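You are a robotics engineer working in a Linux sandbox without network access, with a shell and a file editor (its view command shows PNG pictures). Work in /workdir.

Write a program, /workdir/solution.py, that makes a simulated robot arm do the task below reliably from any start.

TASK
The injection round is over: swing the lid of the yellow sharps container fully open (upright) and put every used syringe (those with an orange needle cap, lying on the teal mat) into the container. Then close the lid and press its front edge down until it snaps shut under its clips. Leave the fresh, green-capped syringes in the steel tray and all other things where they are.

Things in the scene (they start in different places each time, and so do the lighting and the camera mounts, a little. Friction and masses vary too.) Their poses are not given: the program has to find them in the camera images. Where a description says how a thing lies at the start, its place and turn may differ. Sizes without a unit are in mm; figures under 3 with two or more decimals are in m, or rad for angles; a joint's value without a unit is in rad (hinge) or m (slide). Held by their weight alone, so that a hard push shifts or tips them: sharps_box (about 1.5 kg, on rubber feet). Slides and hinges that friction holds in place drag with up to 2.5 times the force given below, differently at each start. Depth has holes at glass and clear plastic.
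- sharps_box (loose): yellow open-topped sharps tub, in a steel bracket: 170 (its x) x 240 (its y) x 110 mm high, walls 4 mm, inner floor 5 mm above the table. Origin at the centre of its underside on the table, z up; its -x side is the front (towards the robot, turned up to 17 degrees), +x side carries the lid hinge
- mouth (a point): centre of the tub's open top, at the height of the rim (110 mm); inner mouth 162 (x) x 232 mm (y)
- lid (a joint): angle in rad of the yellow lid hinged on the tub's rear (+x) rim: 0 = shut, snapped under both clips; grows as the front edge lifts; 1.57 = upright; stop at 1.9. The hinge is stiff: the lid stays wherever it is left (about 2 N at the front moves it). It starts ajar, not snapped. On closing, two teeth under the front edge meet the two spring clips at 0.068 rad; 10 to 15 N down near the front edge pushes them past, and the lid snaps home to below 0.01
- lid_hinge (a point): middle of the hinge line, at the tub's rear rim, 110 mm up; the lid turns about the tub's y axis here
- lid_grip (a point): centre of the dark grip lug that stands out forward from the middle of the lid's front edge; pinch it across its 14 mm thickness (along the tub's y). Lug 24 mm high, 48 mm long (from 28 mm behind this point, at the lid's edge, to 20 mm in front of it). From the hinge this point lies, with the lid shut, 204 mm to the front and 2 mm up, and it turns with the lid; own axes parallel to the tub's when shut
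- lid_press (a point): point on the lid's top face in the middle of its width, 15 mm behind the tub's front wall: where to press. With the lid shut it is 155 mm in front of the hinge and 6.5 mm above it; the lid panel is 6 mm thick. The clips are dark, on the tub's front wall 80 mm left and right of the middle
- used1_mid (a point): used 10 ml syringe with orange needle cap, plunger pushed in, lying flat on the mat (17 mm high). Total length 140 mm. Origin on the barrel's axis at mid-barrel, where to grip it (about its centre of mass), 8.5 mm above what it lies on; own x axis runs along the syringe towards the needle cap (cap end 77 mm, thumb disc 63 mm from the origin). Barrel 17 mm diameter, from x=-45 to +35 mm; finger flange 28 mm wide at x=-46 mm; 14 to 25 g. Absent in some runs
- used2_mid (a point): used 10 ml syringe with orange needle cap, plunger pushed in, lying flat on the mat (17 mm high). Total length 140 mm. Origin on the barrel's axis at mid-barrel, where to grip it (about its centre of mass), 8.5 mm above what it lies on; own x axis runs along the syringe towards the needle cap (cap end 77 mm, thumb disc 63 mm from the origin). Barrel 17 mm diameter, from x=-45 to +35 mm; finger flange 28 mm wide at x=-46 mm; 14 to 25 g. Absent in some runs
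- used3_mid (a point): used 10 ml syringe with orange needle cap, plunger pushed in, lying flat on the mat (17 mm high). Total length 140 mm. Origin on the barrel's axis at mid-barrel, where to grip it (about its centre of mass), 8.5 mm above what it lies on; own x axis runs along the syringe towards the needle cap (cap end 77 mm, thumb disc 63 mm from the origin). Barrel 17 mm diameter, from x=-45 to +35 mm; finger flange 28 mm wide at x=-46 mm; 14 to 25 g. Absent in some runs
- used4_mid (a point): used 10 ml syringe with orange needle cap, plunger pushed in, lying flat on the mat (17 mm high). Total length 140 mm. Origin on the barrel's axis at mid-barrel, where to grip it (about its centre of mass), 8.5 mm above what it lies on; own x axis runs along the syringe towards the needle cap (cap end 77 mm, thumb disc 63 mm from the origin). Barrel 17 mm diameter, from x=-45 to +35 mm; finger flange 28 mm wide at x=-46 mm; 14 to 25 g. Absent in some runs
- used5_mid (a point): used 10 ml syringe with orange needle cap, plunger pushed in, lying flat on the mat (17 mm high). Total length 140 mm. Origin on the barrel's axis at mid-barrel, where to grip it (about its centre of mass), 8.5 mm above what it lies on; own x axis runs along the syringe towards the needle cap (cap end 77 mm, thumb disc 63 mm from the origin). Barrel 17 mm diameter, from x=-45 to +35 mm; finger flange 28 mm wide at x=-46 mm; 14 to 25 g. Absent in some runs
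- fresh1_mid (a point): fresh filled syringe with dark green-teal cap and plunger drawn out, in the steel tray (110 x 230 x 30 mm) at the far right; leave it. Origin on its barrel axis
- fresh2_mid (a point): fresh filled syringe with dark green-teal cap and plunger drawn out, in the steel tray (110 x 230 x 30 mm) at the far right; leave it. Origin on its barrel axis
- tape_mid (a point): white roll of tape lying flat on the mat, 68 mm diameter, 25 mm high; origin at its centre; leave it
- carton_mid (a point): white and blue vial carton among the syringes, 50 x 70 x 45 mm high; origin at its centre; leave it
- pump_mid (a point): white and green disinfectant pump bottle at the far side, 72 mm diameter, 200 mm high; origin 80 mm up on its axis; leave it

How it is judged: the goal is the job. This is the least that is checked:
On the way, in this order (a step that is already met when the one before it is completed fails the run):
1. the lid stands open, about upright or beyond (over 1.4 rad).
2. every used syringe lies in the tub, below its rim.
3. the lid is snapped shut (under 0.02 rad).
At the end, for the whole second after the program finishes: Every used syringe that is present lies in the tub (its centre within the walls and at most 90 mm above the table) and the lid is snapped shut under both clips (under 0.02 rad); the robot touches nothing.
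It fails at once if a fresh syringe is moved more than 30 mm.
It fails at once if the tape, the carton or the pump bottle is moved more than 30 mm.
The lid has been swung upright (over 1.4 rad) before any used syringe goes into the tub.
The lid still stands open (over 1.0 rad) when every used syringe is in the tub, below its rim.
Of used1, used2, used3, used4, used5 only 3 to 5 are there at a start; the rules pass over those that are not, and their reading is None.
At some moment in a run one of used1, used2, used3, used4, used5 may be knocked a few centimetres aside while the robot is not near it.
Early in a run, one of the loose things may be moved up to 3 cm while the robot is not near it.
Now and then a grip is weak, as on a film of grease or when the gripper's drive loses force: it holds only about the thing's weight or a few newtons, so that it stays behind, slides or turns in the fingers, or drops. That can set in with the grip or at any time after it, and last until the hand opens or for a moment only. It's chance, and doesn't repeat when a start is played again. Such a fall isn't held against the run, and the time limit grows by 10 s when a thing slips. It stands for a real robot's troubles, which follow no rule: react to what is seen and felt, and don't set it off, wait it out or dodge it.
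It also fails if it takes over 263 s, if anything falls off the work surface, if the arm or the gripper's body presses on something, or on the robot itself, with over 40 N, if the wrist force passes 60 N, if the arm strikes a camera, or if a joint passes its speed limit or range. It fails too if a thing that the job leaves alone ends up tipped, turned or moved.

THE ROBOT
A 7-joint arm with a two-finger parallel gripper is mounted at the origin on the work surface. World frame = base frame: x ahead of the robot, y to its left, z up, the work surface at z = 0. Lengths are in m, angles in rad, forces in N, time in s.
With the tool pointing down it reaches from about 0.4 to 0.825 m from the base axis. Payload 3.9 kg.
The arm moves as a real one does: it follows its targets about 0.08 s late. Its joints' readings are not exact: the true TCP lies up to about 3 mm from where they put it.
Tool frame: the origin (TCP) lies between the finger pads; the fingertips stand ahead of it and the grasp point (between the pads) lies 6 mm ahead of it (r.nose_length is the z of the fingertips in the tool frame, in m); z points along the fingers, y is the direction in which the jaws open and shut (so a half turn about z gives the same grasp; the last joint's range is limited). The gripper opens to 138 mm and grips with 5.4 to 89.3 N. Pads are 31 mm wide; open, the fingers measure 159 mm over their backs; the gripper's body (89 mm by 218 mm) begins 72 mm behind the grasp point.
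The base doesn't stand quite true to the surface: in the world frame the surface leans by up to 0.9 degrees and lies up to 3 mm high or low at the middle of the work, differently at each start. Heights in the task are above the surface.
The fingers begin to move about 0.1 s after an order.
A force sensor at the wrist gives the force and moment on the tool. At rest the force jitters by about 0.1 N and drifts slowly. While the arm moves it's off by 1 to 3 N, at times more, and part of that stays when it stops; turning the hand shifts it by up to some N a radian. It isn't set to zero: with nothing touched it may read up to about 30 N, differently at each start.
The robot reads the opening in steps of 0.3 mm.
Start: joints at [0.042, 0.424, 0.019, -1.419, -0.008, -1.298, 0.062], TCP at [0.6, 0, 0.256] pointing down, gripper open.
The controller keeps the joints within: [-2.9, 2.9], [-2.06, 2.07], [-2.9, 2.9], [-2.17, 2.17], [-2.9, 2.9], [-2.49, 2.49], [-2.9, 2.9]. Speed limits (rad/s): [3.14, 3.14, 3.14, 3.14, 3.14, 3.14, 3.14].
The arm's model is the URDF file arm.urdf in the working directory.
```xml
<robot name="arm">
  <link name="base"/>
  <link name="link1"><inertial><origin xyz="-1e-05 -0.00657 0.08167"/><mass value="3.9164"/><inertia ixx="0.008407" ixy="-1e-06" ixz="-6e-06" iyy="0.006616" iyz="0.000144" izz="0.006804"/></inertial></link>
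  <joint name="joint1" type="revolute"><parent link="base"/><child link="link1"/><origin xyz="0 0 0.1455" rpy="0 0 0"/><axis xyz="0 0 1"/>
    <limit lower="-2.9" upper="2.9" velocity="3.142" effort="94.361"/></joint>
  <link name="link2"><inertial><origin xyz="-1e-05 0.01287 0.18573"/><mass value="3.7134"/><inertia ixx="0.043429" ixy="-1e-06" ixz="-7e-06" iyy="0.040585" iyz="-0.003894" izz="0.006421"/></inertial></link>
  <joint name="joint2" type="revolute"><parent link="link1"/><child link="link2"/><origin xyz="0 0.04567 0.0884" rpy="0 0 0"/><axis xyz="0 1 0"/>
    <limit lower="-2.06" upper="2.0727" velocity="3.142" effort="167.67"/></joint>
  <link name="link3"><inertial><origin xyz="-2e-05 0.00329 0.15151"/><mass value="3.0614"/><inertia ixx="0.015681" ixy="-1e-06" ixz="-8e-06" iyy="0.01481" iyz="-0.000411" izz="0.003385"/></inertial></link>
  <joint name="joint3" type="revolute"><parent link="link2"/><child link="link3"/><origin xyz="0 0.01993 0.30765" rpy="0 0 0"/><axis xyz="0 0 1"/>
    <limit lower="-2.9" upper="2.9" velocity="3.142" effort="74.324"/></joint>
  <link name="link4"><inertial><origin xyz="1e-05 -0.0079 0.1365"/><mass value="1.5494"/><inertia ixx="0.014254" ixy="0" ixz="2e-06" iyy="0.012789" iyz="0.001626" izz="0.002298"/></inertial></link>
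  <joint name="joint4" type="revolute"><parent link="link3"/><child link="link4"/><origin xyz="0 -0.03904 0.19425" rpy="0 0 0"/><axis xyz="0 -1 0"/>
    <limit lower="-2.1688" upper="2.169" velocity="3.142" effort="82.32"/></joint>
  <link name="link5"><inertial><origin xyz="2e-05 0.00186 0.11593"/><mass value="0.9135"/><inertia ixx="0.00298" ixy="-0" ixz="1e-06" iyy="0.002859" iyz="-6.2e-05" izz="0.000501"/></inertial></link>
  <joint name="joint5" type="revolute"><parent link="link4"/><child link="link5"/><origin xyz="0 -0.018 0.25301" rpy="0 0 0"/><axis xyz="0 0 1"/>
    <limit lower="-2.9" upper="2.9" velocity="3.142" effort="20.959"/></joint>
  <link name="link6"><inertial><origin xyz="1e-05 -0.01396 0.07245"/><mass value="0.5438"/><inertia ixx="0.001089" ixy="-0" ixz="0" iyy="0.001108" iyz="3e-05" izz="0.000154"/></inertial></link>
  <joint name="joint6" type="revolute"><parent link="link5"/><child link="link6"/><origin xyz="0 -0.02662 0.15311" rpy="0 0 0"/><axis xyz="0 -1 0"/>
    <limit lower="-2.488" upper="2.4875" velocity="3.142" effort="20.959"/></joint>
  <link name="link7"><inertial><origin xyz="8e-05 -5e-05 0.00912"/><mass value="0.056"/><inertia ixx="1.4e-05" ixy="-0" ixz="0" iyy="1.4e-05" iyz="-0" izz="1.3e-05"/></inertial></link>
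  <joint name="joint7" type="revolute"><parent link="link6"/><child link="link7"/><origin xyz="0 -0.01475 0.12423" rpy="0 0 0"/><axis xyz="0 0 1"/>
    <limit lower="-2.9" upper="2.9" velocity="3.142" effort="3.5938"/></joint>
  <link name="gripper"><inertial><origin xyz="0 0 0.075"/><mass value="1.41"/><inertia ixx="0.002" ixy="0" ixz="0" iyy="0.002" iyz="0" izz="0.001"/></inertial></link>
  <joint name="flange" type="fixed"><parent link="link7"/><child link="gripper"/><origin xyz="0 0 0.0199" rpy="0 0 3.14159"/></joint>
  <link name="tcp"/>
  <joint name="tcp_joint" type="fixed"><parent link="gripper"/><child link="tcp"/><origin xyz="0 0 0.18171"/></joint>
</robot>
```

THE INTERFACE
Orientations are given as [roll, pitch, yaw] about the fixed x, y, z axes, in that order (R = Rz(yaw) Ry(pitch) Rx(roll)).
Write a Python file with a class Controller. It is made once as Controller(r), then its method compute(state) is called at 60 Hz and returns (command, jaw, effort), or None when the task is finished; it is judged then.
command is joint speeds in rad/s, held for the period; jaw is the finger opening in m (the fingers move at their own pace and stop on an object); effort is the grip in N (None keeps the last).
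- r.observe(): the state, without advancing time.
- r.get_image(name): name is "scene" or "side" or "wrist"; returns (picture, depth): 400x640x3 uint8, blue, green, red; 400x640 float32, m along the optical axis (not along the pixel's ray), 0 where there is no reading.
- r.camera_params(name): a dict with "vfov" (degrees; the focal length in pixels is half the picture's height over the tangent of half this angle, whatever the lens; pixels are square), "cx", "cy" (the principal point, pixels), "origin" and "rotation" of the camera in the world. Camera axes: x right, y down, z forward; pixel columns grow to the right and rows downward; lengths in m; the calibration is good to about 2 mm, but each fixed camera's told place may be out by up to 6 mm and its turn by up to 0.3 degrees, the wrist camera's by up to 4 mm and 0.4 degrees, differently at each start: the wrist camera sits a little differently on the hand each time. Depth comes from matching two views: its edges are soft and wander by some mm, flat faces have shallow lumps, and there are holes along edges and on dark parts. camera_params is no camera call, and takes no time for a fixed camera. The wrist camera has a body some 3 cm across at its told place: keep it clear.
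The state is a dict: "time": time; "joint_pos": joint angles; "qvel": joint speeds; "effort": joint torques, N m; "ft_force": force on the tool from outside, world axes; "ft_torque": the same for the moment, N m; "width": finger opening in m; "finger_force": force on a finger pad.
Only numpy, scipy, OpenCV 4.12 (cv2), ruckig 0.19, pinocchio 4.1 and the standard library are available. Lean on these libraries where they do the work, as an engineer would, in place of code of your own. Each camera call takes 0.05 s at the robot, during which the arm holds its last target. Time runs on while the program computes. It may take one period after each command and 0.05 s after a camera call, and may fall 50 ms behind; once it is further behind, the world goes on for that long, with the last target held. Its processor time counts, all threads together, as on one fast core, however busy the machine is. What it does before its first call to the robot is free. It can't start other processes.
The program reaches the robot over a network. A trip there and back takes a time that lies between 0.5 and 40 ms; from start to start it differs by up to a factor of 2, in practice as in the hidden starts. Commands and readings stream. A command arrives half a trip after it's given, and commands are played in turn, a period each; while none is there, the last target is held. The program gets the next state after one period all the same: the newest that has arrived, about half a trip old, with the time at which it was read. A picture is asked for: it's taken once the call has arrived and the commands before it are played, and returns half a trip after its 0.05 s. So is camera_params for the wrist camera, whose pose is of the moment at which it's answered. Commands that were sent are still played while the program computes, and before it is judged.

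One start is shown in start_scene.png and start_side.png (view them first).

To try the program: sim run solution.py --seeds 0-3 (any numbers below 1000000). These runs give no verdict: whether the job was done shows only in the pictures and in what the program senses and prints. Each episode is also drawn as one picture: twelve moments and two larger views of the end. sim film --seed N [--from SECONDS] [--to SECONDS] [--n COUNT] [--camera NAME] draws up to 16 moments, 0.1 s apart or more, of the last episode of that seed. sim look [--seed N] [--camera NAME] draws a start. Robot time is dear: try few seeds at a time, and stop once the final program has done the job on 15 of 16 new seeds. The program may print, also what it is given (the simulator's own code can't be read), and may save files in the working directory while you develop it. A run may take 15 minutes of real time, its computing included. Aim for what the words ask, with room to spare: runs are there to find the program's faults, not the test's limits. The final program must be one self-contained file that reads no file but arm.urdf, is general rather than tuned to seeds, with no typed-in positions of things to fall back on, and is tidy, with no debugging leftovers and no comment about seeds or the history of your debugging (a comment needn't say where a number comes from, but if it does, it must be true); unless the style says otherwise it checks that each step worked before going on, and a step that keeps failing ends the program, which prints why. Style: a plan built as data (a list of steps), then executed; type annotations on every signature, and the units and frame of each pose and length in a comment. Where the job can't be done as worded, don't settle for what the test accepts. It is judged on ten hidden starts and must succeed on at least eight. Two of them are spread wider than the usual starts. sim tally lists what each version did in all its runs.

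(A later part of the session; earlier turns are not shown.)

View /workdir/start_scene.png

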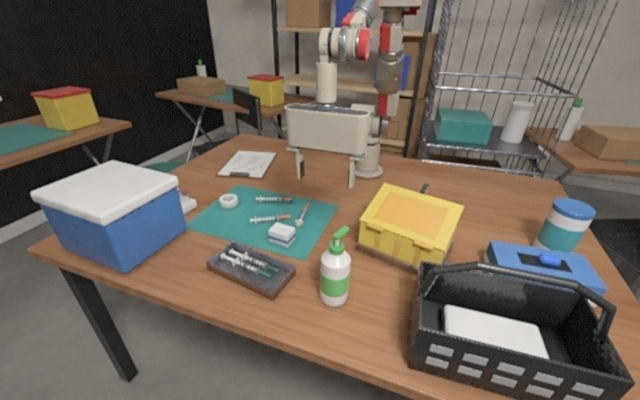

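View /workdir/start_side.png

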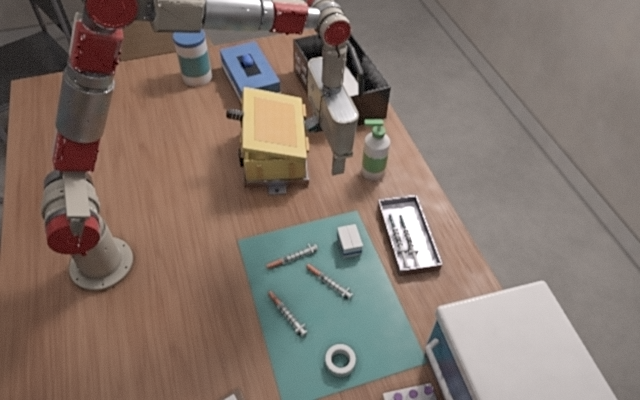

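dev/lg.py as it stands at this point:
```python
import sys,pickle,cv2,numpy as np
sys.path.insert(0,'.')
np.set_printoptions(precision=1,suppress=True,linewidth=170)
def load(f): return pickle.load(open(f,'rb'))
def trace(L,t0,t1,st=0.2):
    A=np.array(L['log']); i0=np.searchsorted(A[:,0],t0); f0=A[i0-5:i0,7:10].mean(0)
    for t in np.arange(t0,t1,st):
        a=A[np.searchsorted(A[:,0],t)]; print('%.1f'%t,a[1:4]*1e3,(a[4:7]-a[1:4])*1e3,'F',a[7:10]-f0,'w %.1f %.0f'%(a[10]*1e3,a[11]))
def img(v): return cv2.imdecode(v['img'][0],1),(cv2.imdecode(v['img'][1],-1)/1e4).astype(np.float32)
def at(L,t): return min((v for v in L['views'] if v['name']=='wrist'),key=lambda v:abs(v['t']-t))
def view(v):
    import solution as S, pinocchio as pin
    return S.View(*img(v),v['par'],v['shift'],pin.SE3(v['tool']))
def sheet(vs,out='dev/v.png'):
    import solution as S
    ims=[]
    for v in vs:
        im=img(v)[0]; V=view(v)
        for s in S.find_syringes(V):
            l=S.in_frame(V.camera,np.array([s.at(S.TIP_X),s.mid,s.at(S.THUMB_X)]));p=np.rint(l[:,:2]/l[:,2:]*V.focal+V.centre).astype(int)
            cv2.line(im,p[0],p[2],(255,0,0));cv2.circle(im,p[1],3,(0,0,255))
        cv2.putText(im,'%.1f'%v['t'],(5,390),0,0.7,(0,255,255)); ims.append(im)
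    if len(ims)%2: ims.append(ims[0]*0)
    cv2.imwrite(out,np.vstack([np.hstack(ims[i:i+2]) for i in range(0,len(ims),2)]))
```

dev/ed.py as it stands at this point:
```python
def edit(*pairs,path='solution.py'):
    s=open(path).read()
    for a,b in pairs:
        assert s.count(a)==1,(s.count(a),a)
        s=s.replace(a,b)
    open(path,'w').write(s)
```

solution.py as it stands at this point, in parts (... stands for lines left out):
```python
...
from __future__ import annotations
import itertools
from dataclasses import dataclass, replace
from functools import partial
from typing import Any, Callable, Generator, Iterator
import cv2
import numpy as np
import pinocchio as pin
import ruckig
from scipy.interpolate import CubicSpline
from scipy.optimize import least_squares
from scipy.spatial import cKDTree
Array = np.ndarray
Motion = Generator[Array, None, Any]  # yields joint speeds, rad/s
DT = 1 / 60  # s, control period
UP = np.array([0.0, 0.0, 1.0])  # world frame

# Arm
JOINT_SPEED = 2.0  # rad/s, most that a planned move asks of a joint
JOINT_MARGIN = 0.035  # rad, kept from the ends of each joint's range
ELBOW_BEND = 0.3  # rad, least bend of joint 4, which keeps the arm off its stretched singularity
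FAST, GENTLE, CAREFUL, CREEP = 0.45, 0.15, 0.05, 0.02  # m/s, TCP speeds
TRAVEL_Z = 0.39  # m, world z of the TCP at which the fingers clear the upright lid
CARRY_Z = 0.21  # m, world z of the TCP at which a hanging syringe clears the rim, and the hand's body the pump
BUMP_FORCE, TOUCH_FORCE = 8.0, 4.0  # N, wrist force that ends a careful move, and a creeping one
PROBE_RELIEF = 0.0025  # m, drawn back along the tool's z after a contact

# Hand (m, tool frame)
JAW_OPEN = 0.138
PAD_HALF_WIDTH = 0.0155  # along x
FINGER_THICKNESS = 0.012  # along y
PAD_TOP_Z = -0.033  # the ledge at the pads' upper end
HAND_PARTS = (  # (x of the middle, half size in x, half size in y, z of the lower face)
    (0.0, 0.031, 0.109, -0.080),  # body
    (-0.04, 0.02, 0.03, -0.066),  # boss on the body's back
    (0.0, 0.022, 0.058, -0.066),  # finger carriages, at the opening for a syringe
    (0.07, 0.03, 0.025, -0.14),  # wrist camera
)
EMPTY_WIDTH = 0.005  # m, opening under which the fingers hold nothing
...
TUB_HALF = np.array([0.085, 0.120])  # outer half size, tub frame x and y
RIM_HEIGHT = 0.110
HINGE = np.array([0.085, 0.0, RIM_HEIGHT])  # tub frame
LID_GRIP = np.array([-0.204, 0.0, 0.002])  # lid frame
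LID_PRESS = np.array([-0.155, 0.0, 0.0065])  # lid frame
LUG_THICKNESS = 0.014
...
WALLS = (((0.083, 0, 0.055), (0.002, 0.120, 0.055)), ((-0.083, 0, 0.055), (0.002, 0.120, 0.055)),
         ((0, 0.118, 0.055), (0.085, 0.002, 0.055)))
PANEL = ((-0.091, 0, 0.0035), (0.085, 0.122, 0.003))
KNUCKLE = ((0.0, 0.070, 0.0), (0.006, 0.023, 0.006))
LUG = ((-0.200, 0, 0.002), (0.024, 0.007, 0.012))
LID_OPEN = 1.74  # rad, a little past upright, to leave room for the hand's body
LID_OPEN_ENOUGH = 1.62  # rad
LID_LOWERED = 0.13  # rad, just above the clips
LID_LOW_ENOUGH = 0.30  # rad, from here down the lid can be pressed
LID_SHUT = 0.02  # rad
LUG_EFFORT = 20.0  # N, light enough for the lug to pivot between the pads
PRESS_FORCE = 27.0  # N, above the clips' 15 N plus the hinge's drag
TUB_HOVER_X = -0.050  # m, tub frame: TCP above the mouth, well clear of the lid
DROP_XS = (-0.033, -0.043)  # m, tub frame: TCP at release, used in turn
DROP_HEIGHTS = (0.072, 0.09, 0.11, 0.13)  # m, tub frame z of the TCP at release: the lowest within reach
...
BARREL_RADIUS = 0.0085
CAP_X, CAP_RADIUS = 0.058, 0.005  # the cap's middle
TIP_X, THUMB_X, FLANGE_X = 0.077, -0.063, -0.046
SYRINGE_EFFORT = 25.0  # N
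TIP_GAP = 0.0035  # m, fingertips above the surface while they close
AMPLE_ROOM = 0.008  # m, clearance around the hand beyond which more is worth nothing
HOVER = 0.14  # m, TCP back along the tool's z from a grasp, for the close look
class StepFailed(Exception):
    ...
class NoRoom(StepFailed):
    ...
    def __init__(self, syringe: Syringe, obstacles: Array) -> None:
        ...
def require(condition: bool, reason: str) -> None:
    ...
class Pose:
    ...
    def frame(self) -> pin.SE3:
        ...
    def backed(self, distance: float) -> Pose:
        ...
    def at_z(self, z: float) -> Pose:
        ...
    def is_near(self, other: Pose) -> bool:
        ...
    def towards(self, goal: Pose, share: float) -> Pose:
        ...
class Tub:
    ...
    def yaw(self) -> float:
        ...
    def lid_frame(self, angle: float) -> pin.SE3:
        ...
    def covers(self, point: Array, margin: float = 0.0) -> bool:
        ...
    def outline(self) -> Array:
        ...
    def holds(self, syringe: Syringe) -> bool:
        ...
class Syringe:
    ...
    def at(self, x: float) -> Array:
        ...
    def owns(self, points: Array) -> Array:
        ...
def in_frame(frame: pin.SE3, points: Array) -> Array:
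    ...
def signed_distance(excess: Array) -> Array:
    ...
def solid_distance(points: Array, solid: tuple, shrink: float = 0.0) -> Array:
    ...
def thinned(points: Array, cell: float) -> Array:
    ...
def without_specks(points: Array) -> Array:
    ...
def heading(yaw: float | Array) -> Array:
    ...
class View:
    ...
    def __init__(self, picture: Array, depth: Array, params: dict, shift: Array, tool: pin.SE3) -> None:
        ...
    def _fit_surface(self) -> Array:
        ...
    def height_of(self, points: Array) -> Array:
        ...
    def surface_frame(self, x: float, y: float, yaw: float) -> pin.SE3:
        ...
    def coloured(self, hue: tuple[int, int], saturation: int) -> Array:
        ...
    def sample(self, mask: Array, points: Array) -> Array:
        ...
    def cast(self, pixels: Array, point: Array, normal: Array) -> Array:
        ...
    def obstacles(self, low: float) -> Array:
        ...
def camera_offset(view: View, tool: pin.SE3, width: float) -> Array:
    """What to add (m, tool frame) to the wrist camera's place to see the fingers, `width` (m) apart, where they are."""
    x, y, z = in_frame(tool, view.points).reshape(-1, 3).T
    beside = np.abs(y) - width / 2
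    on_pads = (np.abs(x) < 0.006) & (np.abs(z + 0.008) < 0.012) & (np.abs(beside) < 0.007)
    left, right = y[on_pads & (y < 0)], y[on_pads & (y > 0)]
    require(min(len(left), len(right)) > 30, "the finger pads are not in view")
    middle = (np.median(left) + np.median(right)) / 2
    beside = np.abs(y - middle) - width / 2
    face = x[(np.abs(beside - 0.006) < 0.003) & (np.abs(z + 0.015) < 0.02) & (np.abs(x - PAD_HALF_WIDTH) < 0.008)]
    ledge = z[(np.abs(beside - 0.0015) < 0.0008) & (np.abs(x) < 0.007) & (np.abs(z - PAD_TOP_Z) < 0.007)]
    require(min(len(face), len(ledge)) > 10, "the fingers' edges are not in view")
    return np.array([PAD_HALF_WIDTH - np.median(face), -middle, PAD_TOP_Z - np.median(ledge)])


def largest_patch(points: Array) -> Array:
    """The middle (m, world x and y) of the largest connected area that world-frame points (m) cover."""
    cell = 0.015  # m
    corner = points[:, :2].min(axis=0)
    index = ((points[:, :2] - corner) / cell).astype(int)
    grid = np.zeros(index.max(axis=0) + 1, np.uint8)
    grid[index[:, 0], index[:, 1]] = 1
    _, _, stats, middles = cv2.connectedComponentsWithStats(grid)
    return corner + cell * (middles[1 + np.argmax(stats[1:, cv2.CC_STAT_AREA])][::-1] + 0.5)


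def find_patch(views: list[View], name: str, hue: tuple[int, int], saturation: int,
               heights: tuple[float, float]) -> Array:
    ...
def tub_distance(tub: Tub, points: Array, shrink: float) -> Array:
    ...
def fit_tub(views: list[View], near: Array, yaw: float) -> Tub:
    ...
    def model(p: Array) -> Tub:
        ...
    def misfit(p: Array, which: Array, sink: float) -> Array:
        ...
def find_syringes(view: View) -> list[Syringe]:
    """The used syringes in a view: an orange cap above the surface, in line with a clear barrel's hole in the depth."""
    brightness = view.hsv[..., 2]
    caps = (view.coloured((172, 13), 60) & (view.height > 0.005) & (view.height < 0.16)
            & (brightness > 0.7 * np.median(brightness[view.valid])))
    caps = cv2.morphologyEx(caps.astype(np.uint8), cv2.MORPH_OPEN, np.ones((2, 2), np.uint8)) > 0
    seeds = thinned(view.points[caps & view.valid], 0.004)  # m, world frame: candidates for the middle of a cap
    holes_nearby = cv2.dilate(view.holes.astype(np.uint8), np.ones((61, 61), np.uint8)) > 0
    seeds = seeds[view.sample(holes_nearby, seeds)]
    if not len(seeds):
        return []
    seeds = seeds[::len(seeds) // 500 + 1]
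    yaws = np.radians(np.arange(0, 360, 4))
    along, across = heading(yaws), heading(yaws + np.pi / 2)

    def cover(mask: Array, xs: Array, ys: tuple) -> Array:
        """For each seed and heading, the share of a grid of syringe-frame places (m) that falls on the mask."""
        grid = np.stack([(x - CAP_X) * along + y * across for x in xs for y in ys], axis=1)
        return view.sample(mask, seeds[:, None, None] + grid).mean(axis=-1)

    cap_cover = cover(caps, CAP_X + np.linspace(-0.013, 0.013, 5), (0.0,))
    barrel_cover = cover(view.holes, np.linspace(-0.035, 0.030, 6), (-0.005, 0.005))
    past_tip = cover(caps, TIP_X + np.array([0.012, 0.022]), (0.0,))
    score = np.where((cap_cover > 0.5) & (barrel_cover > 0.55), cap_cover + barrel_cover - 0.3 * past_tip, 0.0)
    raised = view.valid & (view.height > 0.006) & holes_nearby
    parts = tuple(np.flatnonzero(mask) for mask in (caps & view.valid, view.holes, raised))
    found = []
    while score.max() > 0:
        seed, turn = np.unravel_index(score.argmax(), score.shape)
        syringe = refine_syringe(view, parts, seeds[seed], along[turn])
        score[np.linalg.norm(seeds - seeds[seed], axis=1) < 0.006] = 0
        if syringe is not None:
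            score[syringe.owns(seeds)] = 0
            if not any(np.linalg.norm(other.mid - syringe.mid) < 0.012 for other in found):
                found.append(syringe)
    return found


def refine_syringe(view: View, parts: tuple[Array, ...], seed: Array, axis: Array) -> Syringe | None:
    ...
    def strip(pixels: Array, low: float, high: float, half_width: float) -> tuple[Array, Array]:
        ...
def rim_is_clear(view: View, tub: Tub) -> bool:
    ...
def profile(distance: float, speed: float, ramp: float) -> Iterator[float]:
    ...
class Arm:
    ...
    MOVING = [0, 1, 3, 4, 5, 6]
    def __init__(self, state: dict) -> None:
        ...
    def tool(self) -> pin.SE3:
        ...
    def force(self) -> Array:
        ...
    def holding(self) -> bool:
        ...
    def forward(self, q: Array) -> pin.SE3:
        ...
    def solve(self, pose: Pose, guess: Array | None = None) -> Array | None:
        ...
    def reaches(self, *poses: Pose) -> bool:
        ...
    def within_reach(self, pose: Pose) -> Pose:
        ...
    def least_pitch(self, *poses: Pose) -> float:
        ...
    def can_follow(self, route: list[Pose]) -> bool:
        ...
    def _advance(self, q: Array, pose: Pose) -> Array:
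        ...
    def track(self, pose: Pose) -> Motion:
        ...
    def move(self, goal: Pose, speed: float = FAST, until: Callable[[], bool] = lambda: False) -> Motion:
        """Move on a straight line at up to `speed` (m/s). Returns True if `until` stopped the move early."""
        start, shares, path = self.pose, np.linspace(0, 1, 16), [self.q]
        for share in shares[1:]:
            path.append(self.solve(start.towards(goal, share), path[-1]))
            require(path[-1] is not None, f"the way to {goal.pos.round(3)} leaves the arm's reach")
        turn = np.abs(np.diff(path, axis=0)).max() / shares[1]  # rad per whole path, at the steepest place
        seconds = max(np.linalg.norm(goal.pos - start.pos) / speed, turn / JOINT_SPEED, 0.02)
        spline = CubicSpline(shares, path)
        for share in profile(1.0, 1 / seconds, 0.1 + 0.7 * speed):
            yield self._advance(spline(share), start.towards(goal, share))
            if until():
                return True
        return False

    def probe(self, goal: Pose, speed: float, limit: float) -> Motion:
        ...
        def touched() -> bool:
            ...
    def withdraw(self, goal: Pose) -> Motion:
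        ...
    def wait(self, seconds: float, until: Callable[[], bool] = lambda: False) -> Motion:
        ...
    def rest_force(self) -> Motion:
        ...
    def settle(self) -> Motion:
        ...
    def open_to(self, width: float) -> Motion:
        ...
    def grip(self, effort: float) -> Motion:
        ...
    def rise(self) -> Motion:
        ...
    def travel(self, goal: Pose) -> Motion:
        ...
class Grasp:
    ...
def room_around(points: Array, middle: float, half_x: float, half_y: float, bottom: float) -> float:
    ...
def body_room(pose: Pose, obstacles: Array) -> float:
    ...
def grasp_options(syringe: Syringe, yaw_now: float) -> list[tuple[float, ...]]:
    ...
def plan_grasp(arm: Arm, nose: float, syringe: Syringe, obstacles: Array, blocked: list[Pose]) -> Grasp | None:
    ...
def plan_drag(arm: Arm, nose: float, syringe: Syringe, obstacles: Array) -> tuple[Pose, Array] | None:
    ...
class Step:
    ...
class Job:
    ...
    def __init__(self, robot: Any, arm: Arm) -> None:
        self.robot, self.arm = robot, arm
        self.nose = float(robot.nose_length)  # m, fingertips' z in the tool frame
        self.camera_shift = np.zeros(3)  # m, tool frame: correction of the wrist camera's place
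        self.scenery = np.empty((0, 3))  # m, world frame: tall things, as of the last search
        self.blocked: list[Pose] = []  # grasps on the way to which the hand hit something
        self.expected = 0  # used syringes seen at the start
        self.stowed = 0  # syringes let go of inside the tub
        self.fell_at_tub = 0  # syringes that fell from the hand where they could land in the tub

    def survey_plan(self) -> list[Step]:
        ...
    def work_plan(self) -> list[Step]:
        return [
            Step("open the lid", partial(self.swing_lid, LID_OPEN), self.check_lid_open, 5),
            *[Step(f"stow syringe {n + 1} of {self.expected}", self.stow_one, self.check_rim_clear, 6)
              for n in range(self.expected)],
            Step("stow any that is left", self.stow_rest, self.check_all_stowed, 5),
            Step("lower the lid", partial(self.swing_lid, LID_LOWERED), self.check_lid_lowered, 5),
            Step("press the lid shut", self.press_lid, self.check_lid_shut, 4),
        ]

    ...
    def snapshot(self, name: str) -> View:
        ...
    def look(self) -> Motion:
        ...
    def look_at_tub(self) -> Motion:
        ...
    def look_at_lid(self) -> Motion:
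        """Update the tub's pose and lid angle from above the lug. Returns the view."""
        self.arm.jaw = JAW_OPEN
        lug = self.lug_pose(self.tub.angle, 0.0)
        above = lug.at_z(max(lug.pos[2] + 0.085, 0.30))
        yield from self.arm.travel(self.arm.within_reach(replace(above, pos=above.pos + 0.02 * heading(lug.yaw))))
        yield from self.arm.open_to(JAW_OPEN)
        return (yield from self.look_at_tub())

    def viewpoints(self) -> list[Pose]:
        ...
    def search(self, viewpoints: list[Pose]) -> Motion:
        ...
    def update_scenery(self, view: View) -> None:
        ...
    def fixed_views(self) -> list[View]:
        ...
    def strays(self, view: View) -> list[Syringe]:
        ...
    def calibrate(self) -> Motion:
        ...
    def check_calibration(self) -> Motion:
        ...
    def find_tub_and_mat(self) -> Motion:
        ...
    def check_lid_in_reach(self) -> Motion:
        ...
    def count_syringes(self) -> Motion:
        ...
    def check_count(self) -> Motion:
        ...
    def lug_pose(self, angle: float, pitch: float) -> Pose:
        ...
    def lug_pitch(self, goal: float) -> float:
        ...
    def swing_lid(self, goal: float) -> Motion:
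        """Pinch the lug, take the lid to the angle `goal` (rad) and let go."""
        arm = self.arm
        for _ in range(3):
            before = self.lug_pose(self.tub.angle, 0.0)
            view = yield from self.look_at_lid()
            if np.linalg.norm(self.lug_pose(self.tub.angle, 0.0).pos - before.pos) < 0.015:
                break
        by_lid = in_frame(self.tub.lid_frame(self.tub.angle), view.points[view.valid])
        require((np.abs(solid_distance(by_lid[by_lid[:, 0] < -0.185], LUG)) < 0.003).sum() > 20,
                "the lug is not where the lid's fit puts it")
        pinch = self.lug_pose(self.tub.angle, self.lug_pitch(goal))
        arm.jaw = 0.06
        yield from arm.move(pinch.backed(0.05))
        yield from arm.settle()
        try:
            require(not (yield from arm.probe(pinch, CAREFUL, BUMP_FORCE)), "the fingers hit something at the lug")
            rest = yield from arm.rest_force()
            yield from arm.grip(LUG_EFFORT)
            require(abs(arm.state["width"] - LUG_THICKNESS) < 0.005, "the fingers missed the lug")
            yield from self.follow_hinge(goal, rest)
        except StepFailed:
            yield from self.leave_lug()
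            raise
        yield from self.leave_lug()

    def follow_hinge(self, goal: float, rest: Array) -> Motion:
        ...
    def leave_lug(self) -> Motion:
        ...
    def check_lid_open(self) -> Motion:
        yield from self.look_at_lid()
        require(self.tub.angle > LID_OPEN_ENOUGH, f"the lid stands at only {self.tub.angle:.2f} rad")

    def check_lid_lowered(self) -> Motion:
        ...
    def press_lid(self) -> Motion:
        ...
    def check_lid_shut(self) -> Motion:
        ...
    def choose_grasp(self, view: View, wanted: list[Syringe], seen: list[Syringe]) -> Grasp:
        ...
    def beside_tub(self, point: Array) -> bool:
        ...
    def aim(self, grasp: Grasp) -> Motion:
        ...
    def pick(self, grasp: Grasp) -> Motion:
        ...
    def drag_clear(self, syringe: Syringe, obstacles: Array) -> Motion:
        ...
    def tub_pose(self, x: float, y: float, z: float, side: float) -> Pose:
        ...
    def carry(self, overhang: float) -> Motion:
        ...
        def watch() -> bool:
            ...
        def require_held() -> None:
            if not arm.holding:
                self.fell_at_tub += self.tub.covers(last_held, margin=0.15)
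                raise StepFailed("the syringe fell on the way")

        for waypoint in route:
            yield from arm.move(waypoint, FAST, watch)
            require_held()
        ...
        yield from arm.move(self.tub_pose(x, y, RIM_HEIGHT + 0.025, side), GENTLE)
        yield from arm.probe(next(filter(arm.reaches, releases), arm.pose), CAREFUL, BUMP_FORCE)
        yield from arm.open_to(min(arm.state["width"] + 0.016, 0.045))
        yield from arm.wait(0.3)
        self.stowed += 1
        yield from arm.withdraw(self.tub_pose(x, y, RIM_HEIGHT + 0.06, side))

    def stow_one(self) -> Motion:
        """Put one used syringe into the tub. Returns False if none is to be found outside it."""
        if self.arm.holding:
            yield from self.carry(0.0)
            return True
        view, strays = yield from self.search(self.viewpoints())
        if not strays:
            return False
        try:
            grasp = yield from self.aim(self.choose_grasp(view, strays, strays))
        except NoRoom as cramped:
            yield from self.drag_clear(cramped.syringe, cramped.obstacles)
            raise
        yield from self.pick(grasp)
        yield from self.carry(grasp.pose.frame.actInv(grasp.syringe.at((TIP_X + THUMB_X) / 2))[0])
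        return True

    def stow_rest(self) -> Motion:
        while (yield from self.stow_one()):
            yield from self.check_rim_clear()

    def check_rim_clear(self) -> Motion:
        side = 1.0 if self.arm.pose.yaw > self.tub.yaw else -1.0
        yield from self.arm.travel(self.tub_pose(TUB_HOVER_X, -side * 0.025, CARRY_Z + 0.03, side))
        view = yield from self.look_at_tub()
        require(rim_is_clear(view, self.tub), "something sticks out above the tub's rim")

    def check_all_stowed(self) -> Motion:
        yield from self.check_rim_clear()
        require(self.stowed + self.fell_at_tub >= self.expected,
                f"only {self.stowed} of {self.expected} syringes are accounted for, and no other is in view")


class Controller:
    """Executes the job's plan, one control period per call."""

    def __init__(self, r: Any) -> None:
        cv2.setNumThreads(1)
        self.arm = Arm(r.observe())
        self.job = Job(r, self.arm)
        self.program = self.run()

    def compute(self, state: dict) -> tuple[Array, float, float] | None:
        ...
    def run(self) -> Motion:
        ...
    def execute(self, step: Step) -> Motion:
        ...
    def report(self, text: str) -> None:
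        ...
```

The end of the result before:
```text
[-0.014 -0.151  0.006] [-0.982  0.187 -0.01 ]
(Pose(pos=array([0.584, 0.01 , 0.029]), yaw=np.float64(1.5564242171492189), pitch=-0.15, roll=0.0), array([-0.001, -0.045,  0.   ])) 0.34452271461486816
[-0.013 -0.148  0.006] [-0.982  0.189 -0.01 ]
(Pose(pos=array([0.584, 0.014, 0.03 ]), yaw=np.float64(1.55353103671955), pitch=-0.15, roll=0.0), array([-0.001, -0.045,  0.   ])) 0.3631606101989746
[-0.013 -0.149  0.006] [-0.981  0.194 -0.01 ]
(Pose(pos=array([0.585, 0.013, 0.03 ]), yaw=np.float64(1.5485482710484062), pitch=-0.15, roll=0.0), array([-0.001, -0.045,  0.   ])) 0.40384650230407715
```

```bash
cd /workdir; rm dev/data/r209*; cat solution.py dev/hooks.py dev/inject.py > dev/dbg.py; time sim run dev/dbg.py --seeds 9-12 | grep -v ' tub \['
```

```text
seed 9: ran (165.57 s, 4.25 s of it while the program computed)
  peaks (forces smoothed over 0.04 s; joint_speed as a share of its limit): {'wrist_N': 25.82, 'joint_speed': 0.65}
  printed:
    drops [-0.21765728255751304, -0.19637161055123764]
    shift [ 0.001  -0.0011  0.0016]
    [   0.8 s] calibrate the wrist camera: ok
    [   3.2 s] find the container and the mat: ok
    [   5.6 s] count the used syringes: ok
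         12.9 grip 0.013886 19.999781317819725
    [  19.0 s] open the lid: ok
         25.8 grasp [ 0.4301 -0.0978  0.0214] -1.04 0.00 0.00 open 0.041 score 0.0080 True
         30.6 grip 0.016506000000000003 24.966637194156647
         32.9 INJECT -0.21765728255751304
    [  34.2 s] stow syringe 1 of 3: try 1 failed: the syringe fell on the way
         39.2 grasp [ 0.5034 -0.3216  0.0211] 1.50 0.00 0.00 open 0.041 score 0.0080 True
         44.6 grip 0.016506000000000003 24.969913959503174
         48.2 INJECT -0.19637161055123764
    [  49.7 s] stow syringe 1 of 3: try 2 failed: the syringe fell on the way
         55.8 grasp [ 0.573  -0.2473  0.0194] -1.28 0.00 0.00 open 0.041 score 0.0080 True
         60.7 grip 0.016506000000000003 24.925092458724976
    [  72.2 s] stow syringe 1 of 3: ok
         79.6 grasp [ 0.5205 -0.0326  0.0216] 0.89 0.00 0.00 open 0.041 score 0.0073 False
         84.5 grip 0.016506000000000003 24.83126610517502
    [  96.8 s] stow syringe 2 of 3: ok
        107.9 grasp [ 0.3943 -0.1322  0.0236] -0.94 0.15 0.00 open 0.041 score 0.0065 True
        112.7 grip 0.016506000000000003 24.991718530654907
    [ 124.2 s] stow syringe 3 of 3: ok
    [ 139.7 s] stow any that is left: ok
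        147.3 grip 0.013886 20.000120010226965
    [ 154.1 s] lower the lid: ok
    [ 163.5 s] press the lid shut: ok
    [ 163.5 s] done: no used syringe is left out, and the lid is shut (-0.001 rad)
    saved dev/data/r21706_2187.pkl
seed 10: ran (191.81 s, 8.64 s of it while the program computed)
  peaks (forces smoothed over 0.04 s; joint_speed as a share of its limit): {'wrist_N': 26.3, 'joint_speed': 0.65}
  printed:
    drops [-0.13770997739054738, -0.15742663334982132, -0.13970544423198994]
    shift [ 0.0034  0.0031 -0.0013]
    [   0.8 s] calibrate the wrist camera: ok
    [   3.3 s] find the container and the mat: ok
    [   6.6 s] count the used syringes: ok
         13.2 grip 0.013886 19.99982098081091
    [  19.4 s] open the lid: ok
         24.6 grasp [ 0.4664 -0.2099  0.0217] -1.36 0.00 0.00 open 0.041 score 0.0080 True
         29.6 grip 0.016506000000000003 24.991602301597595
         33.7 INJECT -0.13770997739054738
    [  34.4 s] stow syringe 1 of 4: try 1 failed: the syringe fell on the way
         41.0 grasp [ 0.5307 -0.2463  0.0208] -1.35 0.00 0.00 open 0.041 score 0.0080 True
         45.7 grip 0.016506000000000003 24.911057353019714
         49.8 INJECT -0.15742663334982132
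    [  50.6 s] stow syringe 1 of 4: try 2 failed: the syringe fell on the way
         57.3 grasp [ 0.6046 -0.2147  0.0193] -1.55 0.00 0.00 open 0.041 score 0.0080 True
         62.5 grip 0.016506000000000003 24.94401454925537
         66.7 INJECT -0.13970544423198994
    [  67.4 s] stow syringe 1 of 4: try 3 failed: the syringe fell on the way
         74.9 grasp [ 0.4442 -0.0929  0.0228] 1.28 0.00 0.00 open 0.041 score 0.0080 True
         79.9 grip 0.016506000000000003 24.95267629623413
    [  92.4 s] stow syringe 1 of 4: ok
         99.6 grasp [ 0.5496 -0.071   0.025 ] -0.06 0.00 0.16 open 0.041 score -0.0015 True
        104.8 grip 0.016506000000000003 24.93539571762085
    [ 117.3 s] stow syringe 2 of 4: ok
    [ 133.8 s] stow syringe 3 of 4: ok
    [ 150.4 s] stow syringe 4 of 4: ok
    [ 166.9 s] stow any that is left: ok
        173.9 grip 0.013886 19.999812352471054
    [ 180.5 s] lower the lid: ok
    [ 189.9 s] press the lid shut: ok
    [ 189.9 s] done: no used syringe is left out, and the lid is shut (-0.001 rad)
    saved dev/data/r21744_1457.pkl
seed 11: ran (219.21 s, 8.47 s of it while the program computed)
  peaks (forces smoothed over 0.04 s; joint_speed as a share of its limit): {'wrist_N': 26.48, 'joint_speed': 0.65}
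  printed:
    drops [-0.11244822585302748, -0.20479930274458938, -0.19676832426067947]
    shift [ 0.0044 -0.0007 -0.0006]
    [   0.8 s] calibrate the wrist camera: ok
    [   3.2 s] find the container and the mat: ok
    [   6.0 s] count the used syringes: ok
         13.0 grip 0.013886 19.999934275547275
    [  19.5 s] open the lid: ok
         25.8 grasp [ 0.5871 -0.2314  0.0177] -0.58 0.00 0.00 open 0.041 score 0.0080 True
         31.1 grip 0.016506000000000003 24.99979019165039
         35.7 INJECT -0.11244822585302748
    [  36.3 s] stow syringe 1 of 3: try 1 failed: the syringe fell on the way
         42.7 grasp [ 0.5565 -0.3364  0.018 ] 0.31 0.00 0.00 open 0.041 score 0.0080 True
         47.5 grip 0.016506000000000003 24.90156590938568
         51.1 INJECT -0.20479930274458938
    [  52.6 s] stow syringe 1 of 3: try 2 failed: the syringe fell on the way
         59.5 grasp [ 0.4496 -0.0434  0.0173] 1.37 0.00 0.00 open 0.041 score 0.0080 True
         64.5 grip 0.016506000000000003 24.99973028898239
         66.8 INJECT -0.19676832426067947
    [  68.2 s] stow syringe 1 of 3: try 3 failed: the syringe fell on the way
         73.3 grasp [ 0.5763 -0.1252  0.0177] 1.01 0.00 0.00 open 0.041 score 0.0080 True
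         78.4 grip 0.016506000000000003 24.976727664470673
    [  91.2 s] stow syringe 1 of 3: try 4 failed: something sticks out above the tub's rim
         98.3 grasp [ 0.4561 -0.0386  0.0187] 1.56 0.00 0.00 open 0.041 score 0.0068 True
        103.3 grip 0.016506000000000003 24.995087385177612
    [ 115.9 s] stow syringe 1 of 3: try 5 failed: something sticks out above the tub's rim
        130.1 grasp [0.4923 0.0688 0.0883] 1.24 0.00 0.16 open 0.023 score -0.0046 False
        136.2 grip 0.016506000000000003 24.53254232299514
    [ 148.3 s] stow syringe 1 of 3: ok
    [ 163.8 s] stow syringe 2 of 3: ok
    [ 179.1 s] stow syringe 3 of 3: ok
    [ 194.3 s] stow any that is left: ok
        201.0 grip 0.013886 19.999957233667374
    [ 207.6 s] lower the lid: ok
    [ 217.0 s] press the lid shut: ok
    [ 217.0 s] done: no used syringe is left out, and the lid is shut (-0.002 rad)
    saved dev/data/r21789_3311.pkl
seed 12: ran (215.5 s, 5.77 s of it while the program computed)
  peaks (forces smoothed over 0.04 s; joint_speed as a share of its limit): {'wrist_N': 26.17, 'joint_speed': 0.65}
  printed:
    drops [-0.17900730238051465, -0.17302664032027212]
    shift [0.0001 0.001  0.0024]
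    [   0.8 s] calibrate the wrist camera: ok
    [   3.2 s] find the container and the mat: ok
    [   6.1 s] count the used syringes: ok
         12.9 grip 0.013886 19.999745224340586
    [  19.3 s] open the lid: ok
         24.3 grasp [ 0.4354 -0.2147  0.0211] -0.28 0.00 0.00 open 0.041 score 0.0080 True
         29.1 grip 0.016506000000000003 24.934137761592865
         33.7 INJECT -0.17900730238051465
    [  34.5 s] stow syringe 1 of 5: try 1 failed: the syringe fell on the way
         41.1 grasp [ 0.4663 -0.1614  0.0212] -0.12 0.00 0.00 open 0.041 score 0.0080 True
         46.6 grip 0.016506000000000003 24.9154070019722
         50.8 INJECT -0.17302664032027212
    [  51.7 s] stow syringe 1 of 5: try 2 failed: the syringe fell on the way
         58.0 grasp [ 0.4401 -0.4199  0.0221] -0.94 0.00 0.00 open 0.041 score 0.0080 True
         62.8 grip 0.016506000000000003 24.922559559345245
    [  75.0 s] stow syringe 1 of 5: ok
         81.7 grasp [ 0.6396 -0.1904  0.023 ] -1.33 0.00 0.00 open 0.041 score 0.0080 True
         86.9 grip 0.016506000000000003 24.95366871356964
    [  98.4 s] stow syringe 2 of 5: ok
        105.9 grasp [0.465  0.0087 0.0187] 1.61 0.00 0.00 open 0.041 score 0.0080 True
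        110.8 grip 0.016506000000000003 24.984970092773438
    [ 123.6 s] stow syringe 3 of 5: ok
        130.0 grasp [ 0.6521 -0.3502  0.0238] 1.15 0.00 0.00 open 0.041 score 0.0045 True
        135.5 grip 0.009432000000000001 24.988508820533752
    [ 150.6 s] stow syringe 4 of 5: ok
        157.7 grasp [ 0.3899 -0.0194  0.0198] 1.30 0.00 0.16 open 0.041 score 0.0040 True
        162.1 touch 4.0 above goal 0.0041
        162.5 grip 0.016506000000000003 24.9726802110672
    [ 175.1 s] stow syringe 5 of 5: ok
    [ 190.8 s] stow any that is left: ok
        197.4 grip 0.013886 19.999889926766627
    [ 204.0 s] lower the lid: ok
    [ 213.3 s] press the lid shut: ok
    [ 213.3 s] done: no used syringe is left out, and the lid is shut (0.005 rad)
    saved dev/data/r21777_1820.pkl
seed 9 drawn, picture: /workdir/pics/film_16_9.png
seed 10 drawn, picture: /workdir/pics/film_16_10.png
seed 11 drawn, picture: /workdir/pics/film_16_11.png
seed 12 drawn, picture: /workdir/pics/film_16_12.png
4 run

real	4m32.840s
user	0m0.031s
sys	0m0.004s
```

```bash
cd /workdir; python - <<'E'
import sys; sys.path.insert(0,'dev')
from lg import *
L=load('dev/data/r21744_1457.pkl');M=load('dev/data/r21789_3311.pkl');N=load('dev/data/r21777_1820.pkl')
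sheet([at(L,99.6),at(L,166.9),at(M,91.2),at(M,130),at(M,194),at(N,130),at(N,150.6),at(N,190.8)])
E
```

View /workdir/dev/v.png

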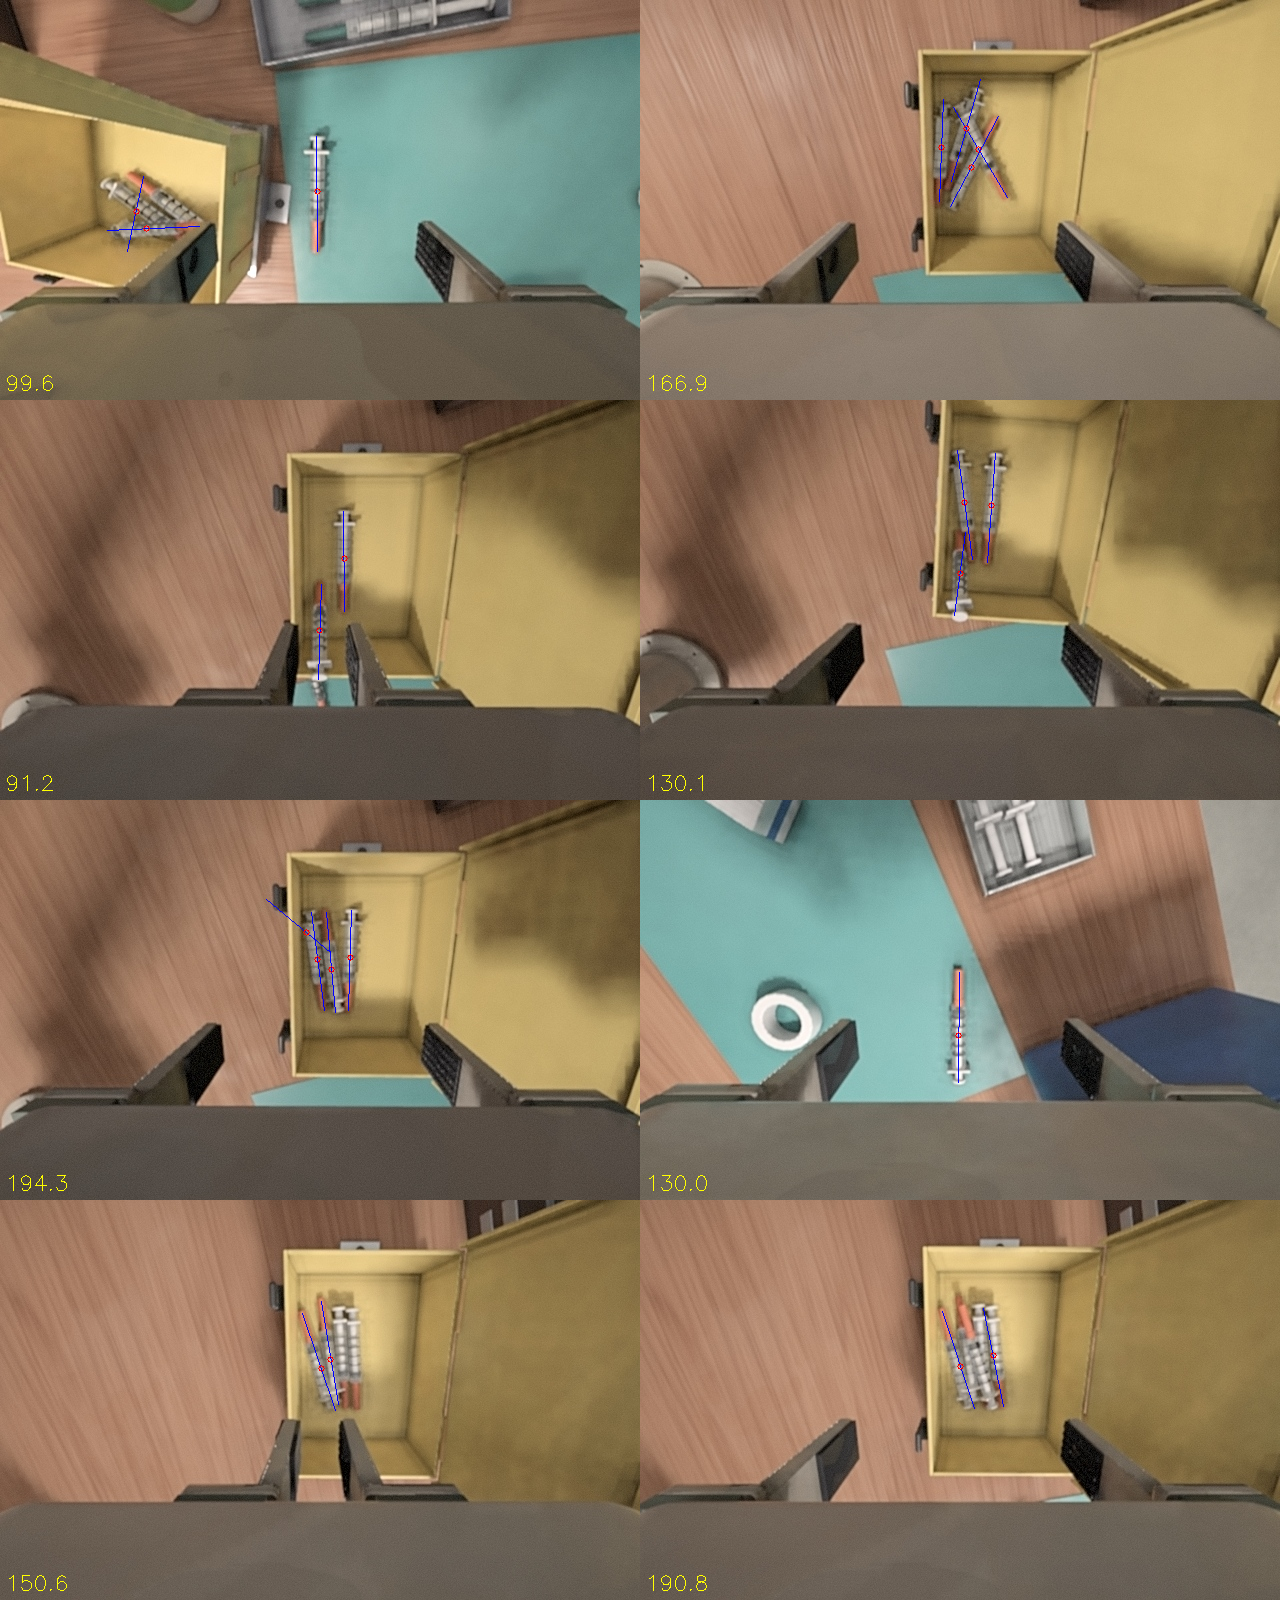

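```bash
cd /workdir; cat > /tmp/e.py <<'E'
import sys; sys.path.insert(0,'dev')
from ed import edit
s=open('solution.py').read()
def between(a,b): 
    i=s.index(a); return s[i:s.index(b,i)]
edit(
("CARRY_Z = 0.21  # m, world z of the TCP at which a hanging syringe clears the rim, and the hand's body the pump","CARRY_Z = 0.23  # m, world z of the TCP at which the fingers clear the pump, and a hanging syringe the rim"),
("CARRY_Z + 0.03, side","CARRY_Z + 0.01, side"),
(between("    x, y, z = in_frame(tool, view.points)","def largest_patch"),'''    def shortfall(nominal: float, seen: Array) -> float:
        """Nominal less seen (m); none where the dark pads leave too few depth readings."""
        return nominal - float(np.median(seen)) if len(seen) > 10 else 0.0

    x, y, z = in_frame(tool, view.points).reshape(-1, 3).T
    on_pads = (np.abs(x) < 0.006) & (np.abs(z + 0.008) < 0.012) & (np.abs(np.abs(y) - width / 2) < 0.007)
    across = np.mean([shortfall(side * width / 2, y[on_pads & (side * y > 0)]) for side in (-1, 1)])
    beside = np.abs(y + across) - width / 2  # m, outwards from a pad's face
    face = x[(np.abs(beside - 0.006) < 0.003) & (np.abs(z + 0.015) < 0.02) & (np.abs(x - PAD_HALF_WIDTH) < 0.008)]
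    ledge = z[(np.abs(beside - 0.0015) < 0.0008) & (np.abs(x) < 0.007) & (np.abs(z - PAD_TOP_Z) < 0.007)]
    require(len(face) > 10, "the fingers are not in view")
    return np.array([shortfall(PAD_HALF_WIDTH, face), across, shortfall(PAD_TOP_Z, ledge)])


'''),
(between("        by_lid = in_frame(self.tub.lid_frame(self.tub.angle), view","        pinch = "),""),
("            view = yield from self.look_at_lid()\n","            yield from self.look_at_lid()\n"),
('from above the lug. Returns the view."""','from above the lug."""'),
("        return (yield from self.look_at_tub())","        yield from self.look_at_tub()"),
("(172, 13), 60)","(172, 13), 50)"),
("self.stow_one, self.check_rim_clear, 6)","self.stow_one, self.check_rim_clear, 8)"),
("        self.stowed = 0  #","        self.none_left = False  # a search of the whole table found no used syringe\n        self.stowed = 0  #"),
(between("    def stow_one(","        try:\n            grasp"),'''    def stow_one(self) -> Motion:
        """Put one used syringe into the tub, unless none is to be found outside it."""
        if self.arm.holding:
            yield from self.carry(0.0)
            return
        if not self.none_left:
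            view, strays = yield from self.search(self.viewpoints())
            self.none_left = not strays
        if self.none_left:
            return
'''),
(between("        return True\n\n    def stow_rest","class Controller"),'''
    def stow_rest(self) -> Motion:
        while not self.none_left:
            yield from self.stow_one()

    def check_rim_clear(self) -> Motion:
        side = 1.0 if self.arm.pose.yaw > self.tub.yaw else -1.0
        yield from self.arm.travel(self.tub_pose(TUB_HOVER_X, -side * 0.025, CARRY_Z + 0.01, side))
        view = yield from self.look_at_tub()
        if not rim_is_clear(view, self.tub):
            self.none_left = False
            raise StepFailed("something sticks out above the tub's rim")

    def check_all_stowed(self) -> Motion:
        yield from self.check_rim_clear()
        if self.stowed + self.fell_at_tub < self.expected:
            self.none_left = False
            raise StepFailed(f"only {self.stowed} of {self.expected} syringes are accounted for, and no other is in view")


'''),
)
E
python /tmp/e.py; awk 'length>120{print FILENAME": "FNR}' solution.py; cat > dev/t2.py <<'E'
import sys,time,glob; sys.path.insert(0,'dev')
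from lg import *
import solution as S, pinocchio as pin
np.set_printoptions(precision=3)
for f in sorted(glob.glob('dev/data/r*.pkl')):
    L=load(f); vs=[view(v) for v in L['views'][2:4]]
    c=S.find_patch(vs,'y',(15,35),70,(.05,.2)); t0=S.fit_tub(vs,c,0.); r=[]
    for d,y in (((.06,0),0),((-.06,0),0),((0,.07),0),((0,-.07),0),((0,0),.55),((0,0),-.55),((.04,.04),.5)):
        try:
            t=S.fit_tub(vs,t0.frame.translation[:2]+d,t0.yaw+y); r.append('%.0f/%.2f'%(1e3*np.linalg.norm(t.frame.translation-t0.frame.translation),t.yaw-t0.yaw))
        except S.StepFailed as e: r.append('F')
    v=L['views'][0]; P=vs[0].obstacles(.15)
    print(t0.frame.translation,'%.2f %.2f'%(t0.yaw,t0.angle),c-t0.frame.translation[:2],r,1e3*S.camera_offset(view(v),pin.SE3(v['tool']),.13755),'cooler',np.percentile(P[P[:,1]<-.4][:,2],99).round(3))
E
OMP_NUM_THREADS=1 python dev/t2.py
```

```text
solution.py: 698
[ 0.567  0.179 -0.003] 0.17 0.35 [0.018 0.011] ['1/-0.00', '0/-0.00', '0/0.00', '0/-0.00', '0/-0.00', '0/-0.00', '0/-0.00'] [ 0.993 -1.068  1.718] cooler 0.204
[ 0.612  0.165 -0.004] 0.17 0.41 [0.006 0.017] ['1/0.01', '1/0.00', '14/0.01', '1/-0.00', '0/-0.00', '0/-0.00', '1/0.00'] [1.987 1.852 1.921] cooler 0.207
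[0.574 0.155 0.004] 0.09 0.30 [-0.006  0.004] ['0/-0.00', '0/-0.00', '0/0.00', '0/-0.00', '0/0.00', '0/-0.00', '0/0.00'] [ 1.44  -0.727  2.984] cooler 0.208
[0.514 0.267 0.007] -0.17 0.19 [0.008 0.007] ['1/-0.01', '1/0.01', '10/0.00', '1/-0.01', '1/0.00', '1/0.00', '1/-0.00'] [1.57  1.776 1.456] cooler 0.206
[ 0.567  0.178 -0.003] 0.17 0.35 [0.023 0.009] ['1/0.00', '0/0.00', '0/-0.00', '0/-0.00', '0/0.00', '0/0.00', '0/-0.00'] [ 0.993 -1.068  1.718] cooler 0.204
[0.567 0.125 0.002] -0.23 0.31 [-0.005  0.014] ['1/0.00', '0/0.00', '3/0.00', '1/0.00', '1/0.01', '1/-0.00', '0/0.00'] [ 3.384  3.116 -1.153] cooler 0.203
[ 0.546  0.211 -0.005] -0.20 0.26 [-0.01   0.008] ['0/0.00', '1/0.00', '9/0.01', '0/0.00', '1/0.00', '1/0.00', '1/0.00'] [0.095 0.964 2.51 ] cooler 0.214
[ 0.57   0.131 -0.002] -0.29 0.18 [-0.015  0.014] ['1/0.00', '0/-0.00', '1/0.01', '1/0.00', '0/-0.00', '0/0.00', '1/0.00'] [ 4.37  -0.667 -0.569] cooler 0.21
Traceback (most recent call last):
  File "/tmp/e.py", line 6, in <module>
    edit(
    ~~~~^
  File "/workdir/dev/ed.py", line 4, in edit
    assert s.count(a)==1,(s.count(a),a)
           ^^^^^^^^^^^^^
AssertionError: (0, '        return True\n\n    def stow_rest(self) -> Motion:\n        while (yield from self.stow_one()):\n            yield from self.check_rim_clear()\n\n    def check_rim_clear(self) -> Motion:\n        side = 1.0 if self.arm.pose.yaw > self.tub.yaw else -1.0\n        yield from self.arm.travel(self.tub_pose(TUB_HOVER_X, -side * 0.025, CARRY_Z + 0.03, side))\n        view = yield from self.look_at_tub()\n        require(rim_is_clear(view, self.tub), "something sticks out above the tub\'s rim")\n\n    def check_all_stowed(self) -> Motion:\n        yield from self.check_rim_clear()\n        require(self.stowed + self.fell_at_tub >= self.expected,\n                f"only {self.stowed} of {self.expected} syringes are accounted for, and no other is in view")\n\n\n')
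```

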